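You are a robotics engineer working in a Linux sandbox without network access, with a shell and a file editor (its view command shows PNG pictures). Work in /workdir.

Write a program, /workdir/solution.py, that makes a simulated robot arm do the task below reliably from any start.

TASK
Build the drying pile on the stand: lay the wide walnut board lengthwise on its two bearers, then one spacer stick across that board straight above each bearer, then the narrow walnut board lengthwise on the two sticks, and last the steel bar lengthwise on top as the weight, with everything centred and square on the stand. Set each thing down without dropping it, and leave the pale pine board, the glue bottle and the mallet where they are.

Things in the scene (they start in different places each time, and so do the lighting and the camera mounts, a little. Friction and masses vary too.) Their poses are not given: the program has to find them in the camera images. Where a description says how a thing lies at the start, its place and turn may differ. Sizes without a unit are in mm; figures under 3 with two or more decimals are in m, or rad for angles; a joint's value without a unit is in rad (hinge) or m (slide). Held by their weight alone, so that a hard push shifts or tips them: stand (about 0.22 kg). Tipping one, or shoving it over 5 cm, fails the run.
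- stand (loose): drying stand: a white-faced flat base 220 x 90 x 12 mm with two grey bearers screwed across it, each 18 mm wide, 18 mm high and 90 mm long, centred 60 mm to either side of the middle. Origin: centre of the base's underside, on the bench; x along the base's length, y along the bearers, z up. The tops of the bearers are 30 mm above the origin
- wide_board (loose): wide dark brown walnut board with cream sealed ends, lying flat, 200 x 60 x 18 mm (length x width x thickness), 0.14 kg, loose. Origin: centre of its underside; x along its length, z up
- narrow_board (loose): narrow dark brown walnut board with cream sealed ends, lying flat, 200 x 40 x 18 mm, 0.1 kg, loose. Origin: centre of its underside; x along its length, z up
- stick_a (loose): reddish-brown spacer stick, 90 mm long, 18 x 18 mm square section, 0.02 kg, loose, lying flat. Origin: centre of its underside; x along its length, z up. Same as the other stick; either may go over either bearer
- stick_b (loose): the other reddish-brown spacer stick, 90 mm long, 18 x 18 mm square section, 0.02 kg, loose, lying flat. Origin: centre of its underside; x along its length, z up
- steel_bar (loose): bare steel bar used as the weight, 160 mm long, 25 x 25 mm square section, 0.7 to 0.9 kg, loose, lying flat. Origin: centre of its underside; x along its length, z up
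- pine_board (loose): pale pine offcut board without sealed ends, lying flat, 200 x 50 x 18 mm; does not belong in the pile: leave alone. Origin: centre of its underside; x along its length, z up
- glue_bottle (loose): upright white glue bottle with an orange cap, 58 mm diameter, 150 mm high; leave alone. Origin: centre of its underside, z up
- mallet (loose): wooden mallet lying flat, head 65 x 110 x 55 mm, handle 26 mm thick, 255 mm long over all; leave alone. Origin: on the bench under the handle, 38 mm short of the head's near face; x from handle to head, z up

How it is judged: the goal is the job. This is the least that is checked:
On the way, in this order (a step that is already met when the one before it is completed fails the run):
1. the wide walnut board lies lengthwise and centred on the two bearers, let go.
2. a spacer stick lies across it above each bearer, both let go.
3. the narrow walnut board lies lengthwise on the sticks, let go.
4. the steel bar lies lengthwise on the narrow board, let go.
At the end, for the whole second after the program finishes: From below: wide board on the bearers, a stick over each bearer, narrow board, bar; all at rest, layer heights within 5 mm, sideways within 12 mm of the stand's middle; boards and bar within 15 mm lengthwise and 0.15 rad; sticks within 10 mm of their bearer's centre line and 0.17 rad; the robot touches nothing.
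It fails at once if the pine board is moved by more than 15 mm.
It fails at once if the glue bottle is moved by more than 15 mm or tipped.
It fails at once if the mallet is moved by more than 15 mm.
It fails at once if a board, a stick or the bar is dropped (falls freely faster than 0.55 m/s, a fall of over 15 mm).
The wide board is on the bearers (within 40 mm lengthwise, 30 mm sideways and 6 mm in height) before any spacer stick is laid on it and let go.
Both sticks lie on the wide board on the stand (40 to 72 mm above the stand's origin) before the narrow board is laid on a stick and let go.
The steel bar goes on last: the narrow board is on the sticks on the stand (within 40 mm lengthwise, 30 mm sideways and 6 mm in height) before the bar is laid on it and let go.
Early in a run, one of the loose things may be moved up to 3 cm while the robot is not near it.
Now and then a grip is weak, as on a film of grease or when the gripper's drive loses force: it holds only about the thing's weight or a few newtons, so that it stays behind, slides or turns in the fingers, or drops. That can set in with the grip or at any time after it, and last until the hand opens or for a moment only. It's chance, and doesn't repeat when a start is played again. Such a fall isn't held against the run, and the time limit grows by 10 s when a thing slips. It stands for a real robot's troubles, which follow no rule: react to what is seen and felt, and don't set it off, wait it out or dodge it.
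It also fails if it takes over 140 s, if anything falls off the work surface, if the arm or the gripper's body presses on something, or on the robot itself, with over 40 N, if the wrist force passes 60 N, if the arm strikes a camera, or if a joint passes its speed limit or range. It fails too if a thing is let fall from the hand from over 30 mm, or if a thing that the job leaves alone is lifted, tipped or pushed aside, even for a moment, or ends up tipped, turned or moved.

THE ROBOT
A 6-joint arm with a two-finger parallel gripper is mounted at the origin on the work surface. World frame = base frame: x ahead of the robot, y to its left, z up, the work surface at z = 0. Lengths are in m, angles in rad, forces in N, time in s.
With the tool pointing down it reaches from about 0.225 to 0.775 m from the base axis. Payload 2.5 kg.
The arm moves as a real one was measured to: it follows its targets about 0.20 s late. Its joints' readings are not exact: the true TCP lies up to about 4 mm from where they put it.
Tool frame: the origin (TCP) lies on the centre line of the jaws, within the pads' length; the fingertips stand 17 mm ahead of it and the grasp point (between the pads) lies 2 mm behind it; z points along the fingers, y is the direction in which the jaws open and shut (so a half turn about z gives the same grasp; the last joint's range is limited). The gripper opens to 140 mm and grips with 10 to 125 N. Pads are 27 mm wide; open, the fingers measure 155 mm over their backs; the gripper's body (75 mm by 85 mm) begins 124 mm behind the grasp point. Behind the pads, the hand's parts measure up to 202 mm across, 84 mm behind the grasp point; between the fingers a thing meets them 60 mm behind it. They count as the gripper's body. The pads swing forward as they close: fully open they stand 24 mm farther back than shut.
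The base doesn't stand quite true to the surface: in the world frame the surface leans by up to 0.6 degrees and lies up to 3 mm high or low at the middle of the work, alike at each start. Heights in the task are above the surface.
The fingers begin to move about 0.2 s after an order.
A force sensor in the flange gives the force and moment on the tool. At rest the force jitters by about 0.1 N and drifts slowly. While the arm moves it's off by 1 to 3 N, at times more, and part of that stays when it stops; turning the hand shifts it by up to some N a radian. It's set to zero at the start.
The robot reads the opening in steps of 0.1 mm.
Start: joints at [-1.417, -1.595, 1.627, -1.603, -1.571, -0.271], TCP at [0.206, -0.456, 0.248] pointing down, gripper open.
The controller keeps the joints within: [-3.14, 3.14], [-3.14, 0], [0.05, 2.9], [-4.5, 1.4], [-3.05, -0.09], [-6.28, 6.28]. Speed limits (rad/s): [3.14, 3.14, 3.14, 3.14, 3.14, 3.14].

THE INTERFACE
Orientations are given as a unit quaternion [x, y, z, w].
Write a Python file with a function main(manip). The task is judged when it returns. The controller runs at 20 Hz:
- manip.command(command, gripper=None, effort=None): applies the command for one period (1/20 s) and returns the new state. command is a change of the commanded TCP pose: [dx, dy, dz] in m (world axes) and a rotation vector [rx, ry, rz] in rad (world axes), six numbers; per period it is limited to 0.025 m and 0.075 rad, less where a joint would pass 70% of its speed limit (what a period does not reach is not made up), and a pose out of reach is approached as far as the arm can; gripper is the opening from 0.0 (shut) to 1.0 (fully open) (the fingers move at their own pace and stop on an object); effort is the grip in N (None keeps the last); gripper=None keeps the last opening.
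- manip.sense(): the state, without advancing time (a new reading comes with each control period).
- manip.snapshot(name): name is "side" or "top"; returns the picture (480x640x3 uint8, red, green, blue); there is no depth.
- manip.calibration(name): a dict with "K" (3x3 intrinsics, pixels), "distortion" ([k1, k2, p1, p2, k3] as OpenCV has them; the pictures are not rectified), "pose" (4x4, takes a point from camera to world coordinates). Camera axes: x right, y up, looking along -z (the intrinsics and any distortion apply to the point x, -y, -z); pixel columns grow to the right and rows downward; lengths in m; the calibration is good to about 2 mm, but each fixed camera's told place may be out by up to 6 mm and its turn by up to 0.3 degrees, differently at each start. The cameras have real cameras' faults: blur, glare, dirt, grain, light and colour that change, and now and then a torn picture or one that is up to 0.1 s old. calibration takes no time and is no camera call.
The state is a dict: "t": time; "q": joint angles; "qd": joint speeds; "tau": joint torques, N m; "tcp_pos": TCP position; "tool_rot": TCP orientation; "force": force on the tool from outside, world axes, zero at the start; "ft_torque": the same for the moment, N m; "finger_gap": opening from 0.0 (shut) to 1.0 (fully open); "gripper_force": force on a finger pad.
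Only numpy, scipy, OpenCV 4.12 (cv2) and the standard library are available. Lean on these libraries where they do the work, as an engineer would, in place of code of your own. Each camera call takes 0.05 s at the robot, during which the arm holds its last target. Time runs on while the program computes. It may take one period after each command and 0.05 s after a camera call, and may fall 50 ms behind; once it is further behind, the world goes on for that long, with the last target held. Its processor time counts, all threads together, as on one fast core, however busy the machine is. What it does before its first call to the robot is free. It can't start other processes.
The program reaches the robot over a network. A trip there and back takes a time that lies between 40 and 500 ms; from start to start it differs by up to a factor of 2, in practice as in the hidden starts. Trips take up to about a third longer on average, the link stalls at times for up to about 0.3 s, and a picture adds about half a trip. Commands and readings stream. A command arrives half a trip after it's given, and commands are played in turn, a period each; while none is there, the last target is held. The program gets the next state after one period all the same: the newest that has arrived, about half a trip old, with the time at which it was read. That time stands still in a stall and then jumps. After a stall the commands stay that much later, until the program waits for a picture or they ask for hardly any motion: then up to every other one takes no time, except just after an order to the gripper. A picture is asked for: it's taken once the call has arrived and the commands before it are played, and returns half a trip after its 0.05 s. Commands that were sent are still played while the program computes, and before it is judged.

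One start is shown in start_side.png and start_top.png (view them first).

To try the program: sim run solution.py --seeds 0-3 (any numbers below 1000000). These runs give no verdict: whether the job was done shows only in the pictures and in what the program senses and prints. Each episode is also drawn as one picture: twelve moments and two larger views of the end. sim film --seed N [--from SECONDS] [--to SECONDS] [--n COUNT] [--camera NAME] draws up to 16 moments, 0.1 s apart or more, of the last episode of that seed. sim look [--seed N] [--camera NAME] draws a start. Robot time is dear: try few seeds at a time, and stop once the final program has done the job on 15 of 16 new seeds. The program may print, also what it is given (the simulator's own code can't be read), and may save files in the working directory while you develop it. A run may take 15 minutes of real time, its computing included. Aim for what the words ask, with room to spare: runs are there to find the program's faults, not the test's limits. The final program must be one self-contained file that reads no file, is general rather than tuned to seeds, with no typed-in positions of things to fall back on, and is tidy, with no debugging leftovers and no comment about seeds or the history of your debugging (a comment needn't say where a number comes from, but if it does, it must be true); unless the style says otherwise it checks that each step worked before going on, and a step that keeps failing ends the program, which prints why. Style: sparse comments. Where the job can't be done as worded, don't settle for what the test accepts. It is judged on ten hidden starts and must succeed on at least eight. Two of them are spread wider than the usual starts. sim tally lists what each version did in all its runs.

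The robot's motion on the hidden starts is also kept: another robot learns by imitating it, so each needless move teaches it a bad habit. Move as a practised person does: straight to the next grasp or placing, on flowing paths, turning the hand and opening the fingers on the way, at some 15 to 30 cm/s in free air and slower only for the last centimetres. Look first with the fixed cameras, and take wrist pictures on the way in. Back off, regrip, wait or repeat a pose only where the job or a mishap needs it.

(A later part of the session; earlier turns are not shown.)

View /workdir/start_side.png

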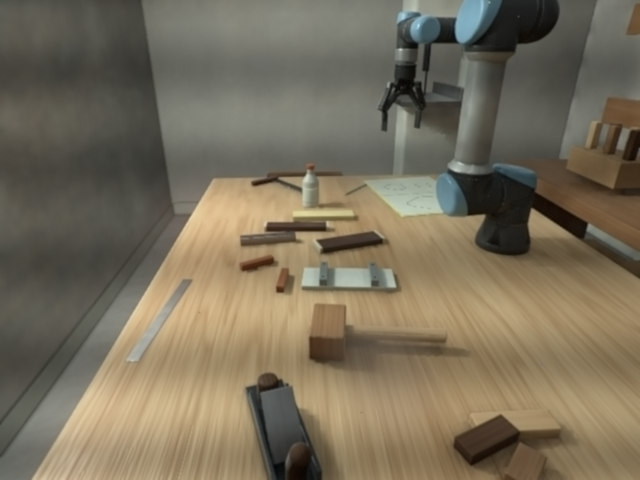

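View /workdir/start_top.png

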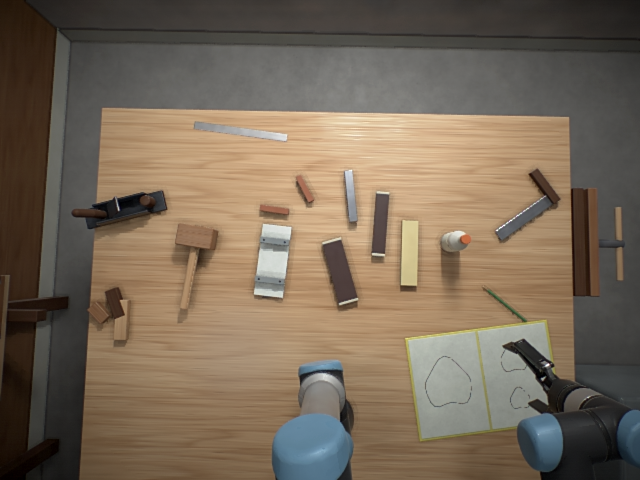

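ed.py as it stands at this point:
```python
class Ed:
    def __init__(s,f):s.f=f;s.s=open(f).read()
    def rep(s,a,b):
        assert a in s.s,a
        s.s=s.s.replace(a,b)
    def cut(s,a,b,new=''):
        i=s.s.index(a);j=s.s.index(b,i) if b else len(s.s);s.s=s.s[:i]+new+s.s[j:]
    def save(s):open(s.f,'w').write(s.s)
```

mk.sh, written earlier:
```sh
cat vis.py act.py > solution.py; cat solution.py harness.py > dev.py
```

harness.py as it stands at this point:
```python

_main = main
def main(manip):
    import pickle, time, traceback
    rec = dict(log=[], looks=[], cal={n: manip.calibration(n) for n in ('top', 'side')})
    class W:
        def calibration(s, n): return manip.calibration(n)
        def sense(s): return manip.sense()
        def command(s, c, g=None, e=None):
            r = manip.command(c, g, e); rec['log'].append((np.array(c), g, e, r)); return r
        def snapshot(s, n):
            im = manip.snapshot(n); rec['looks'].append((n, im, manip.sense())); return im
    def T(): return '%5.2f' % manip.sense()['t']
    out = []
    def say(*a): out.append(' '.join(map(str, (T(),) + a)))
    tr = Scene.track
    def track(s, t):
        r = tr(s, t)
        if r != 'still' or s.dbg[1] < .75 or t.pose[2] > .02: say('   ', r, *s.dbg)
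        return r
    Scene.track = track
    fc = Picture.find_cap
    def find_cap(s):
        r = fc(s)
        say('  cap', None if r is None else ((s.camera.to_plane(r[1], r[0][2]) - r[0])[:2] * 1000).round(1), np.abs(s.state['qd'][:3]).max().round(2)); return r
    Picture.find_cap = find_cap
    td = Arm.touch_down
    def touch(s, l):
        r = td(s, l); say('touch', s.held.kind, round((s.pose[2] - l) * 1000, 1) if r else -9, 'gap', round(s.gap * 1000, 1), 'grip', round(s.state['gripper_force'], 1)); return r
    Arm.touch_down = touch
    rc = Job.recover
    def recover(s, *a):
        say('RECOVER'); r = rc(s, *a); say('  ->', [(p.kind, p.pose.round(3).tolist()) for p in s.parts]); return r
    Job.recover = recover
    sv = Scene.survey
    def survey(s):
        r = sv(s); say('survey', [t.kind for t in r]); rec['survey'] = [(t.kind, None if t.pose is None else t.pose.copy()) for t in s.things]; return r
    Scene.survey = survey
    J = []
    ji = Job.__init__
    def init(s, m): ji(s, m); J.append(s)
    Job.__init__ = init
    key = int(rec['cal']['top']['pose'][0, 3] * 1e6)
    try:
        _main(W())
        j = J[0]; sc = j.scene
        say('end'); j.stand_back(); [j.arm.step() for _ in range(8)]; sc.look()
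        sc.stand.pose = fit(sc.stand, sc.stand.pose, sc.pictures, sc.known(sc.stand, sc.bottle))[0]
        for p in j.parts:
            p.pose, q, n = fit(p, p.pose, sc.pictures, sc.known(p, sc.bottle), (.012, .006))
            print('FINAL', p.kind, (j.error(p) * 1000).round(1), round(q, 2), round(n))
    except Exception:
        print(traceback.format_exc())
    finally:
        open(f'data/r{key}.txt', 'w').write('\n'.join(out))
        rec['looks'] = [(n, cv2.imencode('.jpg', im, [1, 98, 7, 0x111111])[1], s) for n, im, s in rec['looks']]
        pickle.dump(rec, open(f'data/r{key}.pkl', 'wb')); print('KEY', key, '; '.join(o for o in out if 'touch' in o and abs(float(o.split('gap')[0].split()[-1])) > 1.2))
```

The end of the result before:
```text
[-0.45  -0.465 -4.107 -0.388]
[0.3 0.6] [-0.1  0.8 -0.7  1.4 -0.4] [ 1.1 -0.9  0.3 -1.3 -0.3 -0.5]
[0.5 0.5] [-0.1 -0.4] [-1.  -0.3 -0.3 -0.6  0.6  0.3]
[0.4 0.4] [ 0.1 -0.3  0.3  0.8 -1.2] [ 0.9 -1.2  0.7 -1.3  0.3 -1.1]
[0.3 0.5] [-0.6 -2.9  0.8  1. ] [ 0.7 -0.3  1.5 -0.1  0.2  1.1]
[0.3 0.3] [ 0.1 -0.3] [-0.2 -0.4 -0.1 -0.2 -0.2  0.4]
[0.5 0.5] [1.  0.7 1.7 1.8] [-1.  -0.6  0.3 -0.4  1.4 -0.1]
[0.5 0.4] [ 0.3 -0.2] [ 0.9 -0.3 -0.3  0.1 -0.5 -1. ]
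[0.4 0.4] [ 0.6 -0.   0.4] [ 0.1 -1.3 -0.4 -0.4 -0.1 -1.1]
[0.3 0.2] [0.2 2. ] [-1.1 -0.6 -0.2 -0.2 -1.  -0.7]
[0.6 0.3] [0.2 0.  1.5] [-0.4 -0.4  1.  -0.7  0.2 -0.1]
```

```bash
cd /workdir; sed -i 's/CAP_OFFSET = (.*/CAP_OFFSET = (-0.004, 0.0011, 0.3794)/; /self.dbg/d' vis.py; python3 - <<'E'
from ed import Ed
h=Ed('harness.py')
h.cut("    def track(s, t):","    Scene.track = track",'''    def track(s, t, lengthwise=False):
        p = t.pose.copy(); r = tr(s, t, lengthwise)
        if r != 'still': say('   ', r, t.kind, ((t.pose - p)[[0, 1, 3]] * 1000).round(1))
        return r
''');h.save()
E
sh mk.sh; cat solution.py | sed -n '1,620p'
```

```bash
cd /workdir; sed -n '620,$p' solution.py
```

```text
"""Builds the drying pile: wide board, two spacer sticks, narrow board, steel bar."""
import collections
import itertools

import cv2
import numpy as np
from scipy.optimize import least_squares, linprog
from scipy.spatial.transform import Rotation

cv2.setNumThreads(1)

# A pose is [x, y, z, yaw, pitch, roll]: of the centre of a thing's underside, or of the TCP.
SIZE = {"stand": (0.220, 0.090, 0.030), "wide board": (0.200, 0.060, 0.018),
        "narrow board": (0.200, 0.040, 0.018), "stick": (0.090, 0.018, 0.018),
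        "bar": (0.160, 0.025, 0.025), "pine board": (0.200, 0.050, 0.018),
        "bottle": (0.058, 0.058, 0.150)}
# Weights on log(red, green, blue) that make a thing, but not its shadow, stand out from the bench.
WALNUT, REDDISH, STEEL, DARK = (0.0, -1.85, 1.5), (2.0, -2.75, 0.8), (-1.0, 0.0, 1.0), (-0.3, -0.4, 0.0)
TINT = {"stand": (-1.0, 0.0, 1.1), "wide board": WALNUT, "narrow board": WALNUT, "stick": REDDISH, "bar": STEEL,
        "pine board": (-2.0, 2.6, -0.1), "bottle": (1.6, -1.2, -0.4)}
BEARER_X = 0.060
SEALED_END = 0.008
MALLET_HEIGHT = 0.055
REACH = (0.25, 0.79)
# From the TCP to the top of the wrist's blue cap (outward, sideways, up), calibrated on placed parts.
CAP_OFFSET = (-0.004, 0.0011, 0.3794)

PERIOD = 0.05
SPEED, CLIMB, SPIN, WRIST_SPIN = 0.29, 0.20, 1.3, 1.8
BOTTLE_ROOM, NUDGE = 0.025, 0.030
FULL_OPENING = 0.140
TIP, TIP_CLEARANCE = 0.017, 0.004
# The grip is light enough for a part to slide in the pads before a set-down overloads the wrist.
GRIP, BAR_GRIP = 12.0, 17.0
TRIES = 4


class Mishap(Exception):
    """A step went wrong but can be tried again."""


class Failed(Exception):
    """The job can't go on."""


def bench_z(xy):
    """Height of the bench in the robot's readings, measured by touching it."""
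    return -0.0003 - 0.0038 * (xy[0] - 0.5) - 0.0029 * xy[1]


def wrap(angle):
    """Folds an angle by half turns to within a quarter turn of zero."""
    return (angle + np.pi / 2) % np.pi - np.pi / 2


def rotation(pose):
    return Rotation.from_euler("ZYX", pose[..., 3:]).as_matrix()


def flat_pose(xy, yaw, height=0.0):
    return np.array([xy[0], xy[1], bench_z(xy) + height, yaw, 0.0, 0.0])


def grid(*axes):
    return np.stack(np.meshgrid(*axes, indexing="ij"), -1).reshape(-1, len(axes))


def sample(image, px):
    px = px.astype(np.float32)
    out = cv2.remap(image, px.reshape(len(px), -1, 2), None, cv2.INTER_LINEAR, borderMode=cv2.BORDER_REPLICATE)
    return out.reshape(px.shape[:-1] + image.shape[2:])


def arm_frames(q):
    """Link frames of the arm, with the UR5e's dimensions."""
    frame, frames = np.diag([-1.0, -1.0, 1.0, 1.0]), []
    for angle, d, a, twist in zip(q, (0.1625, 0, 0, 0.1333, 0.0997, 0.0996), (0, -0.425, -0.3922, 0, 0, 0),
                                  np.array([1, 0, 0, 1, -1, 0]) * np.pi / 2):
        link = np.eye(4)
        link[:3, :3] = Rotation.from_euler("ZX", [angle, twist]).as_matrix()
        link[:3, 3] = a * np.cos(angle), a * np.sin(angle), d
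        frame = frame @ link
        frames.append(frame)
    return frames


class Thing:
    """A thing made of boxes, whose edges are cut into short pieces for fitting to pictures."""

    def __init__(self, kind):
        self.kind, self.size, self.tint = kind, np.array(SIZE[kind]), np.array(TINT[kind], np.float32)
        self.dark = 0.6 if TINT[kind] == WALNUT else 0.0
        self.pose = None
        self.usual = {"top": 0.55, "side": 0.38}  # edge strength of a good match
        length, width, height = self.size
        if kind == "stand":
            boxes = [((0, 0, 0.006), (length, width, 0.012))]
            boxes += [((x, 0, 0.021), (0.018, width, 0.018)) for x in (-BEARER_X, BEARER_X)]
        else:
            length -= 2 * SEALED_END * (kind in ("wide board", "narrow board"))
            boxes = [((0, 0, height / 2), (length, width, height))]
        self.boxes = [(np.array(c), np.array(s) / 2) for c, s in boxes]
        self.face = 2 * self.boxes[0][1]
        points, normals, tinted = [], [], []
        for number, (centre, half) in enumerate(self.boxes):
            for axis, a, b in itertools.product(range(3), (-1, 1), (-1, 1)):
                if axis == 2 and half[2] < 0.02:
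                    continue
                pair = np.eye(3)[[(axis + 1) % 3, (axis + 2) % 3]] * [[a], [b]]
                count = max(2, round(half[axis] / (0.009 if kind == "stick" else 0.015)))
                run = np.linspace(-1, 1, 6 * count) * (half[axis] - 0.002)
                edge = centre + pair.sum(0) * half + np.outer(run, np.eye(3)[axis])
                points += list(edge.reshape(count, 6, 3))
                normals += [pair] * count
                tinted += [number == 0] * count
        self.points, self.normals, self.tinted = np.array(points), np.array(normals), np.array(tinted)

    def hides(self, points, eye, pose):
        turn = rotation(pose)
        start = (points - pose[:3]) @ turn
        ray = (eye - pose[:3]) @ turn - start + 1e-9
        hidden = np.zeros(len(points), bool)
        for centre, half in self.boxes:
            a, b = (centre - half + 0.001 - start) / ray, (centre + half - 0.001 - start) / ray
            hidden |= np.maximum(np.minimum(a, b).max(1), 0) < np.maximum(a, b).min(1)
        return hidden

    def local(self, xy, pose=None):
        pose = self.pose if pose is None else pose
        c, s = np.cos(pose[3]), np.sin(pose[3])
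        dx, dy = xy[..., 0] - pose[0], xy[..., 1] - pose[1]
        return c * dx + s * dy, c * dy - s * dx

    def distance(self, xy, pose=None):
        """Distance of points from the footprint, negative inside it."""
        x, y = self.local(xy, pose)
        if self.kind == "bottle":
            return np.hypot(x, y) - self.size[0] / 2
        x, y = np.abs(x) - self.size[0] / 2, np.abs(y) - self.size[1] / 2
        return np.hypot(np.maximum(x, 0), np.maximum(y, 0)) + np.minimum(np.maximum(x, y), 0)

    def clearance(self, points):
        """Sideways distance of points from the thing; far for those that are above it."""
        xy, z = points[..., :2], points[..., 2]
        if self.kind == "bottle":
            return np.where(z < 0.16, self.distance(xy) + np.interp(z, (0.1, 0.125), (-0.005, 0.009)), 1.0)
        return np.where(z < self.top(xy) + 0.001, self.distance(xy), 1.0)

    def top(self, xy):
        """Height of the upper face over points of the footprint."""
        x, y = self.local(xy)
        if self.kind == "stand":
            return self.pose[2] + np.where(np.abs(np.abs(x) - BEARER_X) < 0.009, 0.030, 0.012)
        x, y = np.clip(x, -self.size[0] / 2, self.size[0] / 2), np.clip(y, -self.size[1] / 2, self.size[1] / 2)
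        return self.pose[2] + self.size[2] - x * np.tan(self.pose[4]) + y * np.tan(self.pose[5])

    def underside(self, spacing=0.01):
        return grid(*(np.linspace(-s / 2, s / 2, int(s / spacing) + 2) for s in self.size[:2]), [0.0])

    def footprint(self, pose):
        return (self.underside() @ rotation(pose).T + pose[:3])[:, :2]

    def overlaps(self, pose, other, other_pose, depth=0.004):
        return (np.linalg.norm(pose[:2] - other_pose[:2]) < 0.24
                and other.distance(self.footprint(pose), other_pose).min() < -depth)

    def resting(self, pose, supports):
        """The pose in which this thing would lie at that place, on the bench or on other things."""
        pose = flat_pose(pose[:2], pose[3])
        points = self.underside(0.005)
        floor = surface((points @ rotation(pose).T + pose[:3])[:, :2], supports, -0.001)
        if np.ptp(floor) > 0.005:
            plane = np.c_[np.ones(len(points)), points[:, :2]]
            pose[2], along, across = linprog([1, 0, 0], -plane, -floor, bounds=[(-1, 1)] * 3).x
            pose[4:] = -np.arctan(along), np.arctan(across) * (self.size[1] > self.size[2])
        return pose


def surface(xy, things, margin):
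    """Height of the highest thing, or of the bench, within a margin of each point."""
    height = bench_z(np.moveaxis(xy, -1, 0))
    for thing in things:
        height = np.where(thing.distance(xy) < margin, np.maximum(height, thing.top(xy)), height)
    return height


class Camera:
    def __init__(self, calibration):
        self.matrix, self.distortion = np.array(calibration["K"]), np.array(calibration["distortion"])
        pose = np.array(calibration["pose"])
        self.turn, self.eye = pose[:3, :3] * [1, -1, -1], pose[:3, 3].copy()

    def project(self, points):
        local = (points - self.eye) @ self.turn
        x, y = local[..., 0] / local[..., 2], local[..., 1] / local[..., 2]
        k1, k2, p1, p2, k3 = self.distortion
        r = x * x + y * y
        radial = 1 + r * (k1 + r * (k2 + r * k3))
        bent = np.stack([x * radial + 2 * p1 * x * y + p2 * (r + 2 * x * x),
                         y * radial + 2 * p2 * x * y + p1 * (r + 2 * y * y)], -1)
        return bent * np.diag(self.matrix)[:2] + self.matrix[:2, 2]

    def to_plane(self, px, z):
        ray = cv2.undistortPoints(np.reshape(px, (1, 1, 2)), self.matrix, self.distortion).ravel()
        ray = self.turn @ [*ray, 1.0]
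        return self.eye + ray * (z - self.eye[2]) / ray[2]

    def corrected(self, points, pixels, noise):
        """The camera near this one that best shows the points at the pixels."""
        def moved(x):
            camera = Camera.__new__(Camera)
            camera.matrix, camera.distortion = self.matrix, self.distortion
            camera.eye, camera.turn = self.eye + 0.004 * x[:3], cv2.Rodrigues(0.003 * x[3:])[0] @ self.turn
            return camera

        def errors(x):
            miss = (moved(x).project(np.array(points)) - pixels).ravel() / noise
            return np.r_[miss / (1 + miss ** 2 / 4) ** 0.25, x]
        return moved(least_squares(errors, np.zeros(6), method="lm", ftol=1e-3).x)


class Picture:
    def __init__(self, name, camera, image, state):
        self.name, self.camera, self.state = name, camera, state
        self.image = cv2.GaussianBlur(image, (3, 3), 0.6).astype(np.float32)
        self.frames = arm_frames(state["q"])
        self.arm = self.draw_arm()

    def draw_arm(self):
        o, z = [f[:3, 3] for f in self.frames], [f[:3, 2] for f in self.frames]
        tcp, (_, jaw, down) = self.state["tcp_pos"], Rotation.from_quat(self.state["tool_rot"]).as_matrix().T
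        upper = 0.138 * z[0]
        links = [(o[0] + upper, o[1] + upper, 0.065), (o[1], o[1] + upper, 0.07), (o[1], o[2], 0.05),
                 (o[2], o[3], 0.05), (o[3] - 0.02 * z[3], o[4], 0.048), (o[4] - 0.02 * down, tcp - 0.15 * down, 0.048)]
        half = 0.07 * self.state["finger_gap"]
        for side in (-jaw, jaw):
            knuckle = tcp - 0.09 * down + (0.05 + half / 2) * side
            pad = tcp + (half + 0.004) * side
            links += [(tcp - 0.15 * down + 0.03 * side, knuckle, 0.022), (knuckle, pad - 0.05 * down, 0.02),
                      (tcp - 0.14 * down, pad - 0.05 * down, 0.02), (pad - 0.05 * down, pad + 0.004 * down, 0.016)]
        mask = np.zeros(self.image.shape[:2], np.uint8)
        for a, b, radius in links:
            ends = np.array([a, b])
            depth = ((ends - self.camera.eye) @ self.camera.turn[:, 2]).min()
            a, b = np.clip(self.camera.project(ends), -2000, 2000).astype(int).tolist()
            cv2.line(mask, a, b, 255, int(2 * radius * self.camera.matrix[0, 0] / max(depth, 0.2)) + 1)
        return mask

    def steps(self, px, normals, reach):
        """Relative colour step, inside less outside, across each piece at half-pixel offsets."""
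        offsets = np.arange(-2 * reach - 2, 2 * reach + 3) / 2
        profile = sample(self.image, px[:, :, None] + normals[:, None, None] * offsets[:, None]).mean(1)
        level = cv2.blur(profile, (13, 1)) + 15
        return (profile[:, :-4] - profile[:, 4:]) / level[:, 2:-2]

    def edges(self, thing, pose, others, span):
        """Edge strength across each visible piece, and how the pose moves each piece in pixels."""
        eye, turn = self.camera.eye, rotation(pose)
        points = thing.points @ turn.T + pose[:3]
        middle, normals = points.mean(1), thing.normals @ turn.T
        facing = np.einsum("nij,nj->ni", normals, eye - middle) > 0
        px = self.camera.project(points)
        along = px[:, -1] - px[:, 0]
        length = np.linalg.norm(along, axis=1)
        keep = facing.any(1) & (sample(self.arm, px).max(1) == 0) & (length > 1)
        keep &= ((px > 2) & (px < [637, 477])).all((1, 2))
        for other in others:
            if np.linalg.norm(other.pose[:2] - pose[:2]) < 0.3:
                keep &= ~other.hides(points[:, [1, -2]].reshape(-1, 3), eye, other.pose).reshape(-1, 2).any(1)
        if len(thing.boxes) > 1:
            keep &= ~thing.hides(middle, eye, pose)
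        if not keep.any():
            return None
        px, middle, normals, facing, length = px[keep], middle[keep], normals[keep], facing[keep], length[keep]
        across = along[keep][:, ::-1] * [1, -1] / length[:, None]
        base = self.camera.project(middle)
        outward = self.camera.project(middle + 0.001 * normals.sum(1)) - base
        across *= np.sign((across * outward).sum(1))[:, None]
        axes = np.array([[0, 0, 1], [-np.sin(pose[3]), np.cos(pose[3]), 0], turn[:, 0]])
        motion = np.concatenate([np.broadcast_to(np.eye(3)[:, None], (3, len(px), 3)),
                                 np.cross(axes[:, None], middle - pose[:3])])
        jacobian = ((self.camera.project(middle + 1e-4 * motion) - base) * across).sum(2).T / 1e-4
        reach = int(np.abs(jacobian).dot(span).max()) + 2
        step = self.steps(px, across, reach)
        plain = np.linalg.norm(step @ np.float32([[0.2, 0.2, 0.2], [1.5, -1.5, 0], [0, 1, -1]]).T, axis=2)
        tinted = np.maximum(step @ thing.tint, thing.dark * step @ np.float32(DARK)).clip(0)
        plain, tinted = plain / (plain + 0.2), tinted / (tinted + 0.2)
        outline = ~facing.all(1)
        coloured = thing.tinted[keep] & ((normals[:, :, 2] > 0.7).any(1) if thing.kind == "bar" else outline)
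        strength = np.where(coloured[:, None], 0.7 * tinted + 0.3 * plain, plain)
        weight = np.minimum(length / 7, 1) * np.where(coloured | ~thing.tinted[keep], 1, 0.4)
        return strength, jacobian, weight

    def find_cap(self):
        """The top of the blue wrist cap, which marks the tool's axis: its point and its pixel, or None."""
        out, down = self.frames[3][:3, 2], self.frames[5][:3, 2]
        top = self.state["tcp_pos"] + CAP_OFFSET @ np.array([out, np.cross(down, out), -down])
        angle = np.linspace(0, 2 * np.pi, 48, endpoint=False)[:, None]
        ring = np.cos(angle) * out + np.sin(angle) * np.cross(down, out)
        rings = ((0.034, 0), (0.035, 0.007), (0.0367, 0.018), (0.038, 0.037 + 0.018 * np.cos(angle)))
        hull = self.camera.project(np.concatenate([top + radius * ring + depth * down for radius, depth in rings]))
        if not ((hull > 8) & (hull < [631, 471])).all():
            return None
< truncated lines 304-350 >
...dges.values(), moves)
            best = np.argmax(score - 0.05 * ((moves / (span + 1e-9)) ** 2).sum(1))
            move = moves[best]
        pose += move
    return pose, score[best] / sum(thing.usual[name] * e[2].sum() for name, e in edges.items()), seen


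class Plan:
    """A picture redrawn as a map of the bench, in colours relative to the bench's own."""
    CELL = 0.004
    ORIGIN = np.array([0.16, -0.58])
    XY = ORIGIN + CELL * np.indices((176, 291)).transpose(1, 2, 0)
    REACHED = (np.hypot(*XY.T).T > REACH[0]) & (np.hypot(*XY.T).T < REACH[1])
    HEIGHT = 0.016

    def __init__(self, picture):
        self.camera = picture.camera
        px = self.camera.project(np.dstack([self.XY, np.full(self.XY.shape[:2], self.HEIGHT)]))
        colour, arm = sample(picture.image, px), sample(picture.arm, px) > 0
        colour[arm] = np.median(colour[~arm][::7], axis=0)
        bench = cv2.medianBlur(colour[::3, ::3].astype(np.uint8), 21)
        self.colour = np.log((colour + 15) / (cv2.resize(bench, colour.shape[1::-1]) + np.float32(15)))
        self.colour[arm] = 0

    def raised(self, pose, height):
        """Where a thing seen on the map really is, if its upper face is at that height."""
        xy = self.camera.to_plane(self.camera.project(np.r_[pose[:2], self.HEIGHT]), height)[:2]
        return flat_pose(xy, pose[3])

    def lifted(self, pose, thing, supports):
        """Where a candidate really is, if it rests on the things under it."""
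        px = self.camera.project(pose[:3] + [0, 0, thing.size[2]])
        for _ in range(2):
            height = thing.resting(pose, supports)[2] + thing.size[2]
            pose = flat_pose(self.camera.to_plane(px, height), pose[3])
        return thing.resting(pose, supports)

    def tinted(self, tint, taken):
        image = np.clip(self.colour @ np.float32(tint), 0, 1.2)
        for thing in taken:
            low, high = (np.maximum((thing.pose[:2] + d - self.ORIGIN) / self.CELL, 0).astype(int) for d in (-0.13, 0.13))
            window = np.s_[low[0]:high[0], low[1]:high[1]]
            image[window][thing.distance(self.XY[window]) < 0.004] = 0
        return image

    def candidates(self, thing, tint, count, taken=()):
        """Places where a patch of the thing's size and that tint stands out on all sides, best first."""
        image = self.tinted(tint, taken)
        length, width = thing.face[:2]
        size = max(3, int(width / self.CELL)) | 1
        body = cv2.blur(image, (size, size))
        ridge = (body - cv2.blur(image, (2 * size + 3,) * 2)) * self.REACHED
        ridge[ridge < 0.55 * cv2.dilate(ridge, np.ones((size, size)))] = 0
        stride = 1 + (size > 5)
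        cells = np.argwhere(ridge[::stride, ::stride] > 0.012) * stride
        cells = cells[np.argsort(-ridge[tuple(cells.T)])[:700]]
        if not len(cells):
            return []
        inside = grid(np.linspace(-1, 1, 5) * (length / 2 - 0.009), np.array([-1, 1]) * max(width / 2 - 0.011, 0))
        sides = grid(np.linspace(-1, 1, 4) * length / 3, np.array([-1, 1]) * (width / 2 + 0.013))
        ends = grid(np.array([-1, 1]) * (length / 2 + 0.013), np.array([-1, 1]) * width / 5)
        yaws = np.linspace(-np.pi / 2, np.pi / 2, 24, endpoint=False)
        probes = (np.concatenate([inside, sides, ends]) @ [1, 1j])[:, None] * np.exp(1j * yaws) / self.CELL
        probes = np.float32(np.stack([probes.imag, probes.real], -1)).reshape(-1, 1, 2)
        v = sample(cv2.blur(image, (3, 3)), probes + np.float32(cells[:, ::-1])).reshape(-1, len(yaws), len(cells))
        around = np.array([v[10:18:2].mean(0), v[11:18:2].mean(0), v[18:20].mean(0), v[20:].mean(0)])
        level = (v[:10].mean(0) + v[:10].min(0)) / 2
        scores = (level - (around.max(0) + around.mean(0)) / 2) / (level + 0.15)
        score, yaw, xy, found = scores.max(0), yaws[scores.argmax(0)], self.ORIGIN + self.CELL * cells, []
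        while len(found) < count and score.max() > 0.08:
            best = score.argmax()
            pose = flat_pose(xy[best], yaw[best])
            found.append((score[best], self.raised(pose, thing.face[2])))
            score[thing.distance(xy, pose) < 0.012] = 0
        return found


def find_bottle(pictures, near=None):
    """Finds the bottle as an orange spot over a white body, both seen by both cameras: pose, score."""
    xy = Plan.XY if near is None else near[:2] + Plan.CELL * (np.indices((41, 41)).transpose(1, 2, 0) - 20)

    def cue(picture, height, tint):
        px = picture.camera.project(np.dstack([xy, np.full(xy.shape[:2], height)]))
        value = np.log(sample(picture.image, px) + 15) @ np.float32(tint)
        return cv2.blur(value - np.median(value[::3, ::3]), (3, 3)) * (sample(picture.arm, px) == 0)
    top, side = pictures
    cap = cue(top, 0.143, TINT["bottle"])
    ring = cv2.circle(np.zeros((15, 15), np.uint8), (7, 7), 7, 1)
    cues = [cap - cv2.dilate(cap, ring).clip(0), cue(side, 0.138, TINT["bottle"]) - cue(side, 0.095, TINT["bottle"]),
            cue(top, 0.040, STEEL), cue(side, 0.040, STEEL)]
    cues = [np.maximum(c, 0.01) / (np.maximum(c, 0.01) + 0.15) for c in cues]
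    score = cv2.blur(cues[0] * cues[1] * (cues[2] + cues[3]) / 2, (3, 3)) ** (1 / 3)
    if near is not None:
        score[np.linalg.norm(xy - near[:2], axis=2) > 0.04] = 0
    best = np.unravel_index(score.argmax(), score.shape)
    return flat_pose(xy[best], 0.0), score[best]


class Scene:
    """Where everything is, kept up to date from the two cameras."""
    SURE = 0.68

    def __init__(self, manip):
        self.manip = manip
        self.told_top = self.top = Camera(manip.calibration("top"))
        self.side = Camera(manip.calibration("side"))
        self.caps, self.pictures = [], []
        self.parts = [Thing(kind) for kind in ("wide board", "stick", "stick", "narrow board", "bar")]
        self.stand, self.pine, self.bottle = map(Thing, ("stand", "pine board", "bottle"))
        self.things = [*self.parts, self.stand, self.pine, self.bottle]

    def known(self, *but):
        return [t for t in self.things if t.pose is not None and t not in but]

    def look(self):
        side = Picture("side", self.side, self.manip.snapshot("side"), self.manip.sense())
        top = Picture("top", self.top, self.manip.snapshot("top"), self.manip.sense())
        cap = top.find_cap()
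        if cap:
            self.caps.append((*cap, 0.7 + 25 * np.abs(top.state["qd"][:3]).max()))
            self.recalibrate()
        top.camera, side.camera = self.top, self.side
        self.pictures = [top, side]

    def recalibrate(self):
        """Corrects the top camera from where it saw the wrist; the side camera and the poses follow it."""
        points, pixels, noise = map(np.array, zip(*self.caps))
        old, self.top = self.top, self.told_top.corrected(points, pixels, noise.repeat(2))

        def moved(point):
            return self.top.to_plane(old.project(point), point[2])
        for thing in self.known():
            ahead = moved(thing.pose[:3] + 0.1 * np.array([np.cos(thing.pose[3]), np.sin(thing.pose[3]), 0]))
            thing.pose[:3] = moved(thing.pose[:3])
            thing.pose[3] += wrap(np.arctan2(*(ahead - thing.pose[:3])[1::-1]) - thing.pose[3])
        marks = grid([0.35, 0.7], [-0.3, 0.0, 0.3], [0.02])
        self.side = self.side.corrected([moved(m) for m in marks], self.side.project(marks), 0.05)

    def align_side(self, found):
        """Corrects the side camera so that it agrees with the top one about the things found."""
        side = self.pictures[1]
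        run = np.linspace(-0.018, 0.018, 25)
        moves = grid(run, [0], run, [0], [0], [0])
        edges = [(side.edges(thing, pose, (), moves[-1]), pose) for thing, pose in found]
        scores = [(scan([e], moves), pose) for e, pose in edges if e]
        common = moves[sum(score for score, _ in scores).argmax()]
        near = np.linalg.norm(moves - common, axis=1) < 0.006
        points = np.array([pose[:3] for _, pose in scores])
        shifts = np.array([moves[near][score[near].argmax(), :3] for score, _ in scores])
        self.side = side.camera = self.side.corrected(points, self.side.project(points + shifts), 0.5)

    def survey(self):
        """Finds everything on the bench. Returns what is needed but wasn't found."""
        for thing in self.things:
            thing.pose = None
        self.look()
        plan, options = Plan(self.pictures[0]), {}
        wanted = [self.stand, self.parts[0], self.parts[3], self.parts[4], self.parts[1], self.pine]
        for thing in wanted:
            found = plan.candidates(thing, thing.tint, 4)
            least = 0.6 * found[min(len(found), 1 + (thing.kind == "stick")) - 1][0] if found else 0
            options[thing.kind] = [(score, fit(thing, pose, self.pictures[:1], (), (0.012, 0.006)))
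                                   for score, pose in found if score >= least]
        found = [(thing, max(options[thing.kind], key=lambda o: o[1][1])[1][0])
                 for thing in wanted if options[thing.kind]]
        if len(found) < 3:
            return wanted[:5]
        self.align_side(found)
        ranked = []
        for thing in wanted:
            for score, (pose, quality, _) in options[thing.kind]:
                pose, both, _ = fit(thing, pose, self.pictures, (), (0.012, 0.004))
                if min(quality, both) > self.SURE:
                    ranked.append((both + 0.4 * score, thing.kind, pose))
        for _, kind, pose in sorted(ranked, key=lambda r: -r[0]):
            thing = next((t for t in self.things if t.kind == kind and t.pose is None), None)
            if thing and self.free(thing, pose):
                thing.pose = pose
        for thing in [*wanted, self.parts[2]]:
            if thing.pose is None:
                self.search(thing, [plan, Plan(self.pictures[1])])
        for thing, picture in itertools.product(self.known(), self.pictures):
            quality = fit(thing, thing.pose, [picture], self.known(thing), (0.001,))[1]
            thing.usual[picture.name] *= np.clip(quality, 0.5, 1.0)
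        self.bottle.pose = find_bottle(self.pictures)[0]
        return [t for t in (*self.parts, self.stand) if t.pose is None]

    def free(self, thing, pose):
        """Whether the thing would fit there without passing through another."""
        return not any(abs(t.pose[2] - pose[2]) < 0.006 and thing.overlaps(pose, t, t.pose) for t in self.known(thing))

    def search(self, thing, plans, hints=()):
        """Looks everywhere for one thing. Given hints of where it fell, also on and against the others."""
        others, best = self.known(thing, self.bottle), (0.88 * self.SURE, None)
        for plan, tint in itertools.product(plans, (thing.tint, DARK)):
            shifts = (0.012, 0.006) if plan.camera is self.top else (0.024, 0.012, 0.006)
            for _, pose in plan.candidates(thing, tint, 2, others):
                pose, quality, seen = fit(thing, pose, self.pictures, others, shifts)
                if quality > best[0] and seen > 6 and self.free(thing, pose):
                    best = quality, pose
        if len(hints) and best[0] < 0.92:
            starts = [plans[0].lifted(pose, thing, others)
                      for tint in (thing.tint, DARK) for _, pose in plans[0].candidates(thing, tint, 4)]
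            starts += [thing.resting(pose + [0, 0, 0, yaw, 0, 0], others) for pose in hints for yaw in (0, 0.4, -0.4)]
            for pose in starts:
                for shifts in ((0.024, 0.012), (0.008, 0.006)):
                    pose = thing.resting(fit(thing, pose, self.pictures, others, shifts)[0], others)
                pose, quality, seen = fit(thing, pose, self.pictures, others, (0.003,))
                if quality > best[0] and seen > 6:
                    best = quality, pose
        thing.pose = best[1]

    def track(self, thing, lengthwise=False):
        """Checks a thing against the last pictures: "still", "moved", "hidden" or "gone"."""
        others, piled = self.known(thing, self.bottle), thing.pose[2] > 0.02
        _, quality, seen = fit(thing, thing.pose, self.pictures, others, (0.001,))
        pose, better, more = fit(thing, thing.pose, self.pictures, others, (0.032, 0.028, 0.006), lengthwise)
        shifted = np.abs(thing.footprint(pose) - thing.footprint(thing.pose)).max() > 0.004
        enough = 30 * thing.size[0] + 3
        gain = 0.06 + 1.5 / max(more, 1) + 0.2 * (piled and not lengthwise)
        clearly = quality < 0.87 and better > max(quality + gain, self.SURE) and more > enough
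        if shifted and clearly and self.free(thing, pose):
            thing.pose = pose
            return "moved"
        if seen < enough:
            return "hidden"
        return "still" if quality > (0.55 if shifted and not piled else 0.35) else "gone"

    def find_again(self, dropped, hints):
        """Finds everything anew after a mishap, the dropped part first. Returns what is missing."""
        missing, plans = [], [Plan(picture) for picture in self.pictures]
        rest = sorted(self.known(dropped, self.bottle), key=lambda t: t.pose[2])
        for thing in [dropped] * bool(dropped) + rest:
            before, seen = thing.pose, self.track(thing)
            if seen == "gone" or seen != "still" and thing is dropped:
                self.search(thing, plans, hints if thing is dropped else [before] * (thing in self.parts))
            elif seen == "moved" and thing in self.parts:
                under = [t for t in rest if t.pose[2] < before[2] - 0.005]
                thing.pose = thing.resting(thing.pose, under)
            if thing.pose is None:
                thing.pose = before
                if thing is dropped or thing is not self.pine and before[2] < 0.02:
                    missing.append(thing)
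        return missing


def tip_reach(opening):
    """How far the fingertips stand ahead of the TCP: they swing back as the fingers open."""
    return TIP - 0.1 * (0.999 - np.sqrt(1 - (opening / 0.2 - 0.049) ** 2))


def hand_points(opening):
    """Points on the underside of the hand, about the TCP: the fingertips first, then the linkage."""
    half, tip = opening / 2, -tip_reach(opening)
    pivot, knuckle = np.array([0.016, half + 0.031, tip + 0.066]), np.array([0.02, 0.064 + 0.1 * opening, 0.13])
    rows = [(0.0135, half, tip), (0.0135, half + 0.009, tip), (0.0135, half + 0.015, tip + 0.032),
            pivot, (pivot + knuckle) / 2, knuckle, (0.04, 0.03, 0.12)]
    return np.concatenate([grid([-x, x], [-y, y], [z]) for x, y, z in rows])


def placed(points, pose):
    return points @ np.swapaxes(rotation(pose), -1, -2) + pose[..., None, :3]


def ease(t, duration, ramp=0.45):
    """Rises from 0 to 1 over the duration, with soft ramps at both ends and a steady speed between."""
    ramp = min(ramp, duration / 2)

    def run(t):
        t = np.maximum(t, 0)
        return np.where(t < ramp, t / 2 - ramp / (2 * np.pi) * np.sin(np.pi * t / ramp), t - ramp / 2)
```

```text
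        return np.where(t < ramp, t / 2 - ramp / (2 * np.pi) * np.sin(np.pi * t / ramp), t - ramp / 2)
    return (run(t) - run(t - duration + ramp)) / (duration - ramp)


def travel_time(distance, speed, ramp=0.45):
    """Time for a distance, speeding up no harder than a longer move does."""
    return distance / speed + ramp if distance > speed * ramp else 2 * np.sqrt(distance * ramp / speed) + 1e-3


def plan_arc(start, goal, points, things, bottle_room):
    """Poses, one per period, of a single rise, swing and descent that keeps the points clear."""
    def level(share, bow, delay):
        poses = start + share[:, None] * (goal - start)
        poses[:, :2] += np.outer(bow * np.sin(np.pi * share), sideways)
        poses[:, 3] -= delay * np.sin(np.pi * share) / np.pi * (goal[3] - start[3])
        return poses
    sideways = (goal - start)[1::-1] * [-1, 1] / (np.linalg.norm(goal[:2] - start[:2]) + 1e-9)
    farthest = max(0.77, np.hypot(*start[:2]), np.hypot(*goal[:2])) + 1e-6
    share, best = np.linspace(0, 1, 41), (np.inf, None)
    for bow, delay in itertools.product((0, 0.03, -0.03, 0.07, -0.07), (0, 1, -1)):
        poses = level(share, bow, delay)
        if np.hypot(*poses[:, :2].T).max() > farthest:
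            continue
        need, leaving, arriving = heights_needed(poses, points, things, bottle_room)
        apex = max(need.max() + 0.008, start[2], goal[2])
        steps = np.diff(poses, axis=0) * (len(share) - 1)
        wrist = np.diff(np.arctan2(poses[:, 1], poses[:, 0]) - poses[:, 3]) * (len(share) - 1)
        swing = max(travel_time(np.hypot(*steps[:, :2].T).mean(), SPEED), travel_time(np.abs(wrist).max(), WRIST_SPIN),
                    travel_time(np.abs(steps[:, 3:]).max(), SPIN), 0.3)
        t = np.linspace(0, swing, 60)
        height, out, back = (np.interp(ease(t, swing), share, v) for v in (need, leaving, arriving))
        height[(out < 0.002) | (back < 0.002)] = 0
        rise, lead = vertical_timing(start[2], apex, t, height, 0.3)
        fall, tail = vertical_timing(goal[2], apex, t, height[::-1], 0.45)
        total = max(lead + swing + tail, rise + fall)
        cost = total + 3 * abs(bow) + 0.1 * abs(delay) + 8 * apex
        if cost < best[0]:
            t = np.linspace(0, total, int(np.ceil(total / PERIOD)) + 1)[1:]
            arc = level(ease(t - lead, swing), bow, delay)
            arc[:, 2] = (start[2] + (apex - start[2]) * ease(t, rise, 0.3)
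                         - (apex - goal[2]) * ease(t - total + fall, fall, 0.45))
            best = cost, arc
        if apex < max(0.14, start[2] + 0.015, goal[2] + 0.015):
            break
    return best[1]


def heights_needed(poses, points, things, bottle_room):
    """Along a path: the lowest safe TCP height, and how far the points are from either end."""
    swept = placed(points, poses * [1, 1, 0, 1, 1, 1])
    xy = swept[..., :2]
    leaving, arriving = (np.linalg.norm(xy - xy[end], axis=2).max(1) for end in (0, -1))
    away = np.minimum(leaving, arriving)[:, None]
    floor = surface(xy, [t for t in things if t.kind != "bottle"], 0.012) + 0.014
    # The mallet isn't located: everything travels above it.
    floor = np.maximum(floor, (MALLET_HEIGHT + 0.01) * (away > 0.022))
    for bottle in (t for t in things if t.kind == "bottle"):
        room = bottle.distance(xy)
        floor[room < np.minimum(room[[0, -1]].min() - 0.002 + away / 6, bottle_room)] = bottle.size[2] + 0.025
    return (floor - swept[..., 2]).max(1) * (away.max() > 0.002), leaving, arriving


def vertical_timing(low, apex, t, height, ramp):
    """Duration of a rise, and how long before the swing it must begin to stay above the heights."""
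    quick = max(travel_time(apex - low, CLIMB, ramp), 0.1)
    for duration in (*np.linspace(max(t[-1], quick), quick, 4)[:-1][:3 * (apex - low > 0.1)], quick):
        leads = np.arange(0, duration + 0.02, 0.02)
        clear = (low + (apex - low) * ease(t + leads[:, None], duration, ramp) >= height - 1e-4).all(1)
        lead = leads[clear.argmax()] if clear.any() else duration
        if lead == 0:
            break
    return duration, lead


class Arm:
    def __init__(self, manip):
        self.manip, self.state = manip, manip.sense()
        angles = (Rotation.from_quat(self.state["tool_rot"]) * Rotation.from_euler("x", np.pi)).as_euler("ZYX")
        self.pose = np.r_[self.state["tcp_pos"], angles]
        self.opening, self.held, self.forces, self.gaps = FULL_OPENING, None, [], []

    @property
    def gap(self):
        return self.state["finger_gap"] * FULL_OPENING

    def step(self, pose=None, opening=None, effort=None):
        pose = self.pose if pose is None else pose
        turn = Rotation.from_euler("ZYX", pose[3:]) * Rotation.from_euler("ZYX", self.pose[3:]).inv()
        order = None if opening is None else opening / FULL_OPENING
        self.state = self.manip.command(np.r_[pose[:3] - self.pose[:3], turn.as_rotvec()], order, effort)
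        self.pose = pose.copy()
        self.opening = self.opening if opening is None else opening
        self.forces.append(self.state["force"][2])
        self.gaps.append(self.gap)

    def lost(self):
        return self.held is not None and self.gap < self.held.size[1] - 0.005

    def slid(self):
        """The gap changes a little when the grip falters or the part slides towards the fingertips."""
        return self.held is not None and len(self.gaps) > 4 and np.ptp(self.gaps[3:]) > 0.00035

    def follow(self, poses, opening=None):
        """Plays a path. A new opening is ordered once the fingers have risen clear."""
        start, early = self.pose, poses[-1][2] + 0.011
        for pose in poses:
            if self.slid():
                pose[2] = max(pose[2], min(self.pose[2], early))
            clear = np.linalg.norm(pose[:2] - start[:2]) > 0.004 or not start[2] <= pose[2] < start[2] + 0.03
            self.advance(pose, opening if clear and opening != self.opening else None)

    def advance(self, pose, opening=None):
        speed = pose - self.pose
        self.step(pose, opening)
        if self.lost():
            for share in (0.7, 0.4, 0.15):
                self.step(self.pose + share * speed * [1, 1, speed[2] > 0, 1, 1, 1])
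            raise Mishap(f"the {self.held.kind} slipped out of the fingers")

    def nearest_yaw(self, yaw):
        """The yaw, of those a half turn apart, that is nearest and keeps the last joint in range."""
        turn = wrap(yaw - self.pose[3])
        joint = self.state["q"][5] - turn
        return self.pose[3] + turn + np.pi * np.sign(joint) * (abs(joint) > 4.7)

    def wait(self, done, seconds):
        self.state = self.manip.sense()
        for _ in range(int(seconds / PERIOD)):
            if done():
                return True
            self.step()
        return done()

    def open(self):
        self.step(opening=max(self.gap, self.held.size[1]) + 0.015)
        self.held = None

    def wait_open(self):
        if not self.wait(lambda: self.gap > self.opening - 0.006, 2.0):
            raise Failed("the fingers don't open")

    def touch_down(self, level):
        """Creeps down until the part rests, pressing it level if it has tilted. Returns whether that was felt."""
        unloaded = np.median(self.forces[-12:])
        for _ in range(100):
            z, force = self.state["tcp_pos"][2], self.forces[-1] - unloaded
            felt = force > (3.5 if z < level + 0.0025 else 14)
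            if felt or z < level - 0.002:
                self.step(np.r_[self.pose[:2], z, self.pose[3:]])
                return felt
            target = min(self.pose[2], max(self.pose[2] - 0.0006, z - 0.002))
            self.advance(np.r_[self.pose[:2], target, self.pose[3:]])
        return False


class Job:
    LAYERS = (0.030, 0.048, 0.048, 0.066, 0.084)

    def __init__(self, manip):
        self.scene, self.arm = Scene(manip), Arm(manip)
        self.parts = self.scene.parts
        self.offsets = [0.0, -BEARER_X, BEARER_X, 0.0, 0.0]
        self.confirmed = set()
        self.bottle_room = BOTTLE_ROOM + NUDGE

    def goal(self, part):
        stand, index = self.scene.stand.pose, self.parts.index(part)
        xy = stand[:2] + self.offsets[index] * np.array([np.cos(stand[3]), np.sin(stand[3])])
        return flat_pose(xy, stand[3] + np.pi / 2 * (part.kind == "stick"), self.LAYERS[index])

    def error(self, part):
        """How far a part is from its place: along and across the stand, in height, in yaw."""
        goal = self.goal(part)
        return np.array([*self.scene.stand.local(part.pose, np.r_[goal[:3], self.scene.stand.pose[3]]),
                         part.pose[2] - goal[2], wrap(part.pose[3] - goal[3])])

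    def in_place(self, part):
        limits = (0.0065, 0.008, 0.004, 0.11) if part.kind == "stick" else (0.010, 0.008, 0.004, 0.09)
        return (np.abs(self.error(part)) < limits).all()

    def share_bearers(self):
        def distance():
            return sum(np.linalg.norm(p.pose[:2] - self.goal(p)[:2]) ** 0.5 for p in self.parts[1:3])
        before = distance()
        self.offsets[1:3] = self.offsets[2:0:-1]
        if distance() > before:
            self.offsets[1:3] = self.offsets[2:0:-1]

    def check(self, vital, others=()):
        """Takes pictures and updates the things' poses. A change to a vital one gets a second look."""
        def track(things):
            # The pads square and centre a part, so one just laid can only be out lengthwise.
            return {thing: scene.track(thing, lengthwise=thing.pose[2] > 0.04) for thing in things}
        scene = self.scene
        scene.look()
        seen = track((*vital, *others))
        changed = [thing for thing in vital if seen[thing] in ("moved", "gone")]
        if changed:
            scene.look()
            seen.update(track(changed))
        bottle, score = find_bottle(scene.pictures, scene.bottle.pose)
        if score > 0.35:
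            scene.bottle.pose, self.bottle_room = bottle, BOTTLE_ROOM
        self.confirmed -= {thing for thing in seen if seen[thing] != "hidden"}
        self.confirmed |= {thing for thing in seen if seen[thing] == "still"}
        return seen

    def on_bench(self, *but):
        return [t for t in self.scene.known(self.scene.bottle, *but) if t.pose[2] < 0.02]

    def tool_pose(self, part, pose, grip):
        """The TCP's pose for a part's pose; the grip is where the TCP is along and above the part."""
        yaw = self.arm.nearest_yaw(pose[3])
        return np.r_[pose[:3] + rotation(pose) @ grip, yaw, pose[4:] * round(np.cos(yaw - pose[3]))]

    def choose_grip(self, part, goal):
        """The grip and opening that leave the hand most room, both here and at the goal."""
        length, width, _ = part.size
        others, best = self.scene.known(part), (-np.inf,)
        shifts = (0, 0.006, -0.006) if part.kind == "bar" else np.array([0, 1, -1, 2, -2]) * length / 13
        for shift, play in itertools.product(shifts, (0.012, 0.009, 0.006)):
            grip = np.array([shift, 0, TIP_CLEARANCE + tip_reach(width)])
            points = hand_points(width + 2 * play)
            ends = [placed(points + grip, part.pose), placed(points + grip, goal + [0, 0, 0, self.flip(part, goal), 0, 0])]
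            hand = np.concatenate(ends)
            room = min(t.clearance(hand).min() for t in others)
            merit = min(play, room) - 0.15 * abs(shift)
            if merit > best[0]:
                best = merit, grip, width + 2 * play
            if merit >= 0.012:
                break
        _, grip, opening = best
        tips = placed(hand_points(width)[:8] + grip, part.pose)
        tips = np.concatenate([tips, placed(hand_points(opening)[:8] + grip, part.pose)])
        grip[2] += max((surface(tips[:, :2], others, 0) + 0.003 - tips[:, 2]).max(), 0)
        return grip, opening

    @staticmethod
    def flip(part, goal):
        """The half turn, if any, that makes the goal's yaw the nearer one for the part."""
        return part.pose[3] + wrap(goal[3] - part.pose[3]) - goal[3]

    def swing(self, pose, opening=None, load=None):
        arm = self.arm
        points = hand_points(max(arm.opening, opening or 0) if load is None else arm.gap)
        if load is not None:
            points = np.concatenate([points, load])
        arm.follow(plan_arc(arm.pose, pose, points, self.scene.known(arm.held), self.bottle_room), opening)

    def pick(self, part, goal):
        """Grips a part; returns the TCP's position on it, in the frame of the hand."""
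        arm, scene = self.arm, self.scene
        grip, opening = self.choose_grip(part, goal())
        if part not in self.confirmed:
            above = self.tool_pose(part, part.pose, grip + [0, 0, 0.06])
            if scene.bottle.distance(placed(hand_points(opening), above)[:, :2]).min() < self.bottle_room - 0.02:
                above[2] = scene.bottle.size[2] + 0.04
            self.swing(above, opening)
            near = [t for t in self.on_bench(part) if t.distance(part.pose[:2]) < 0.1]
            if self.check([part], near)[part] in ("hidden", "gone"):
                raise Mishap(f"the {part.kind} can't be seen where it was")
            grip, opening = self.choose_grip(part, goal())
        self.swing(self.tool_pose(part, part.pose, grip), opening)
        effort = BAR_GRIP if part.kind == "bar" else GRIP
        arm.step(opening=0.0, effort=effort)
        arm.held = part
        pile = [p for p in self.parts[:self.parts.index(part)] if self.in_place(p)]
        seen = self.check([p for p in pile if self.goal(p)[2] > pile[-1].pose[2] - 0.005], self.on_bench(part))
        if not all(self.in_place(p) and seen.get(p) != "gone" for p in pile):
            raise Mishap("the pile isn't as it was laid")
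        if not arm.wait(lambda: arm.state["gripper_force"] > 0.6 * effort or arm.lost(), 0.6):
            arm.step(opening=opening)
            arm.wait(lambda: arm.gap > opening - 0.006, 1.0)
            arm.step(opening=0.0)
            arm.wait(lambda: arm.state["gripper_force"] > 0.6 * effort or arm.lost(), 1.0)
        if abs(arm.gap - part.size[1]) > 0.004:
            raise Mishap(f"the fingers didn't close on the {part.kind}")
        arm.gaps.clear()
        return rotation(arm.pose).T @ (arm.pose[:3] - part.pose[:3]) * [1, 0, 1]

    def put(self, part, grip, goal, look_first=False):
        """Sets the held part down and opens the fingers; returns by how much it lies too high."""
        arm, stand = self.arm, self.scene.stand

        def tool(height):
            pose = np.r_[goal()[:3], arm.nearest_yaw(goal()[3]), 0, 0]
            pose[:3] += rotation(pose) @ grip + [0, 0, height]
            return pose
        load = part.underside(0.025) - grip
        if look_first:
            self.swing(tool(0.04), load=load)
            lay, part.pose = part.pose, np.r_[arm.pose[:3] - rotation(arm.pose) @ grip, arm.pose[3:]]
            seen, part.pose = self.check([stand]), lay
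            if seen[stand] == "gone":
                raise Mishap("the stand isn't where it was")
        self.swing(tool(0), load=load)
        felt = arm.touch_down(tool(0)[2])
        height = arm.pose[2] - tool(0)[2]
        if not felt:
            under = [t for t in self.scene.known(part) if abs(t.pose[2] + t.size[2] - goal()[2]) < 0.005]
            if "gone" in self.check([t for t in under if part.overlaps(goal(), t, t.pose)]).values():
                raise Mishap(f"there is nothing under the {part.kind}")
        part.pose = np.r_[arm.pose[:2] - (rotation(arm.pose) @ grip)[:2], goal()[2], arm.pose[3], 0, 0]
        arm.open()
        if part is self.parts[0]:
            self.confirmed &= {stand}
        self.check([], self.on_bench(part, stand))
        arm.wait_open()
        return height

    def move(self, part, goal):
        grip, start = self.pick(part, goal), part.pose
        try:
            height = self.put(part, grip, goal, part is self.parts[0] or self.scene.stand not in self.confirmed)
        except Mishap:
            if not self.arm.lost():
                self.put(part, grip, lambda: start)
            raise
        if height > 0.015:
            raise Mishap(f"the {part.kind} came to rest {height * 1000:.0f} mm too high")

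    def stand_back(self):
        """Draws the hand up and towards the base, out of the top camera's view of the work."""
        pose = self.arm.pose * [1, 1, 1, 1, 0, 0]
        pose[:2] *= min(0.29 / np.linalg.norm(pose[:2]), 1)
        pose[2] = 0.18
        self.swing(pose)

    def recover(self):
        """Lets go, and finds out how everything lies now."""
        arm, scene, part = self.arm, self.scene, self.arm.held
        hints = [flat_pose(arm.state["tcp_pos"], arm.pose[3]), self.goal(part)] if part else []
        if part:
            slipped = arm.lost()
            arm.open()
            arm.wait_open()
            if slipped and self.check([], [part])[part] in ("still", "moved") and part.pose[2] < 0.005:
                return
        self.stand_back()
        for _ in range(TRIES):
            scene.look()
            missing = scene.find_again(part, hints)
            if not missing:
                self.confirmed = set(scene.things)
                return self.share_bearers()
        raise Failed("can't find the " + ", ".join(t.kind for t in missing) + " again")

    def in_the_way(self, part):
        """The topmost part that lies on this one or in its place, if any."""
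        goal, found = self.goal(part), None
        for other in sorted(self.parts, key=lambda p: p.pose[2]):
            under = found or part
            lies_on = other.pose[2] > under.pose[2] + 0.006 and other.overlaps(other.pose, under, under.pose, 0)
            high = other.top(part.footprint(goal)).max() > goal[2] + 0.004
            if other is not part and (lies_on or high and part.overlaps(goal, other, other.pose, -0.01)):
                found = other
        return found

    def free_place(self, part):
        """The nearest patch of bare bench that has room for the part and the fingers."""
        scene = self.scene
        used = np.abs(Plan(scene.pictures[0]).colour).max(2) > 0.2
        used = cv2.morphologyEx(used.astype(np.uint8), cv2.MORPH_OPEN, np.ones((3, 3))) > 0
        for thing in scene.known():
            used |= thing.distance(Plan.XY) < 0.05 * (thing is scene.bottle)
        room = cv2.distanceTransform((~used).astype(np.uint8), cv2.DIST_L2, 5) * Plan.CELL
        radius, best = np.linalg.norm(Plan.XY, axis=2), (-np.inf,)
        for yaw in np.arange(4) * np.pi / 4:
            cells = np.round(part.footprint(flat_pose((0, 0), yaw)) / Plan.CELL).astype(int) + 30
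            kernel = np.zeros((61, 61), np.uint8)
            kernel[tuple(cells.T)] = 1
            merit = np.minimum(cv2.erode(room, kernel), 0.04) - 0.02 * np.linalg.norm(Plan.XY - part.pose[:2], axis=2)
            merit[(radius < 0.38) | (radius > 0.72) | (Plan.XY[..., 0] < 0.33)] = -1
            cell = np.unravel_index(merit.argmax(), merit.shape)
            best = max(best, (merit[cell], *Plan.XY[cell], yaw))
        if best[0] < 0.01:
            raise Failed(f"there is no room to lay the {part.kind} aside")
        return flat_pose(best[1:3], best[3])

    def finished(self):
        """Lifts the hand away and checks the pile."""
        self.swing(self.arm.pose + [0, 0, 0.07, 0, 0, 0])
        bar = self.parts[-1]
        if self.check([bar])[bar] == "gone" or not self.in_place(bar):
            raise Mishap("the pile isn't as it was laid")

    def run(self):
        for _ in range(TRIES):
            missing = self.scene.survey()
            if not missing:
                break
        else:
            raise Failed("can't find the " + ", ".join(t.kind for t in missing))
        self.share_bearers()
        tries = collections.Counter()
        while True:
            part = next((p for p in self.parts if not self.in_place(p)), None)
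            tries[part] += 1
            if tries[part] > TRIES + 1:
                raise Failed(f"can't get the {part.kind if part else 'pile'} right")
            try:
                if part is None:
                    return self.finished()
                other = self.in_the_way(part)
                if other:
                    place = self.free_place(other)
                    self.move(other, lambda: place)
                else:
                    self.move(part, lambda: self.goal(part))
            except Mishap as mishap:
                print("Mishap:", mishap)
                self.recover()


def main(manip):
    try:
        Job(manip).run()
        print("The pile is built.")
    except Failed as reason:
        print("Stopped:", reason)
```

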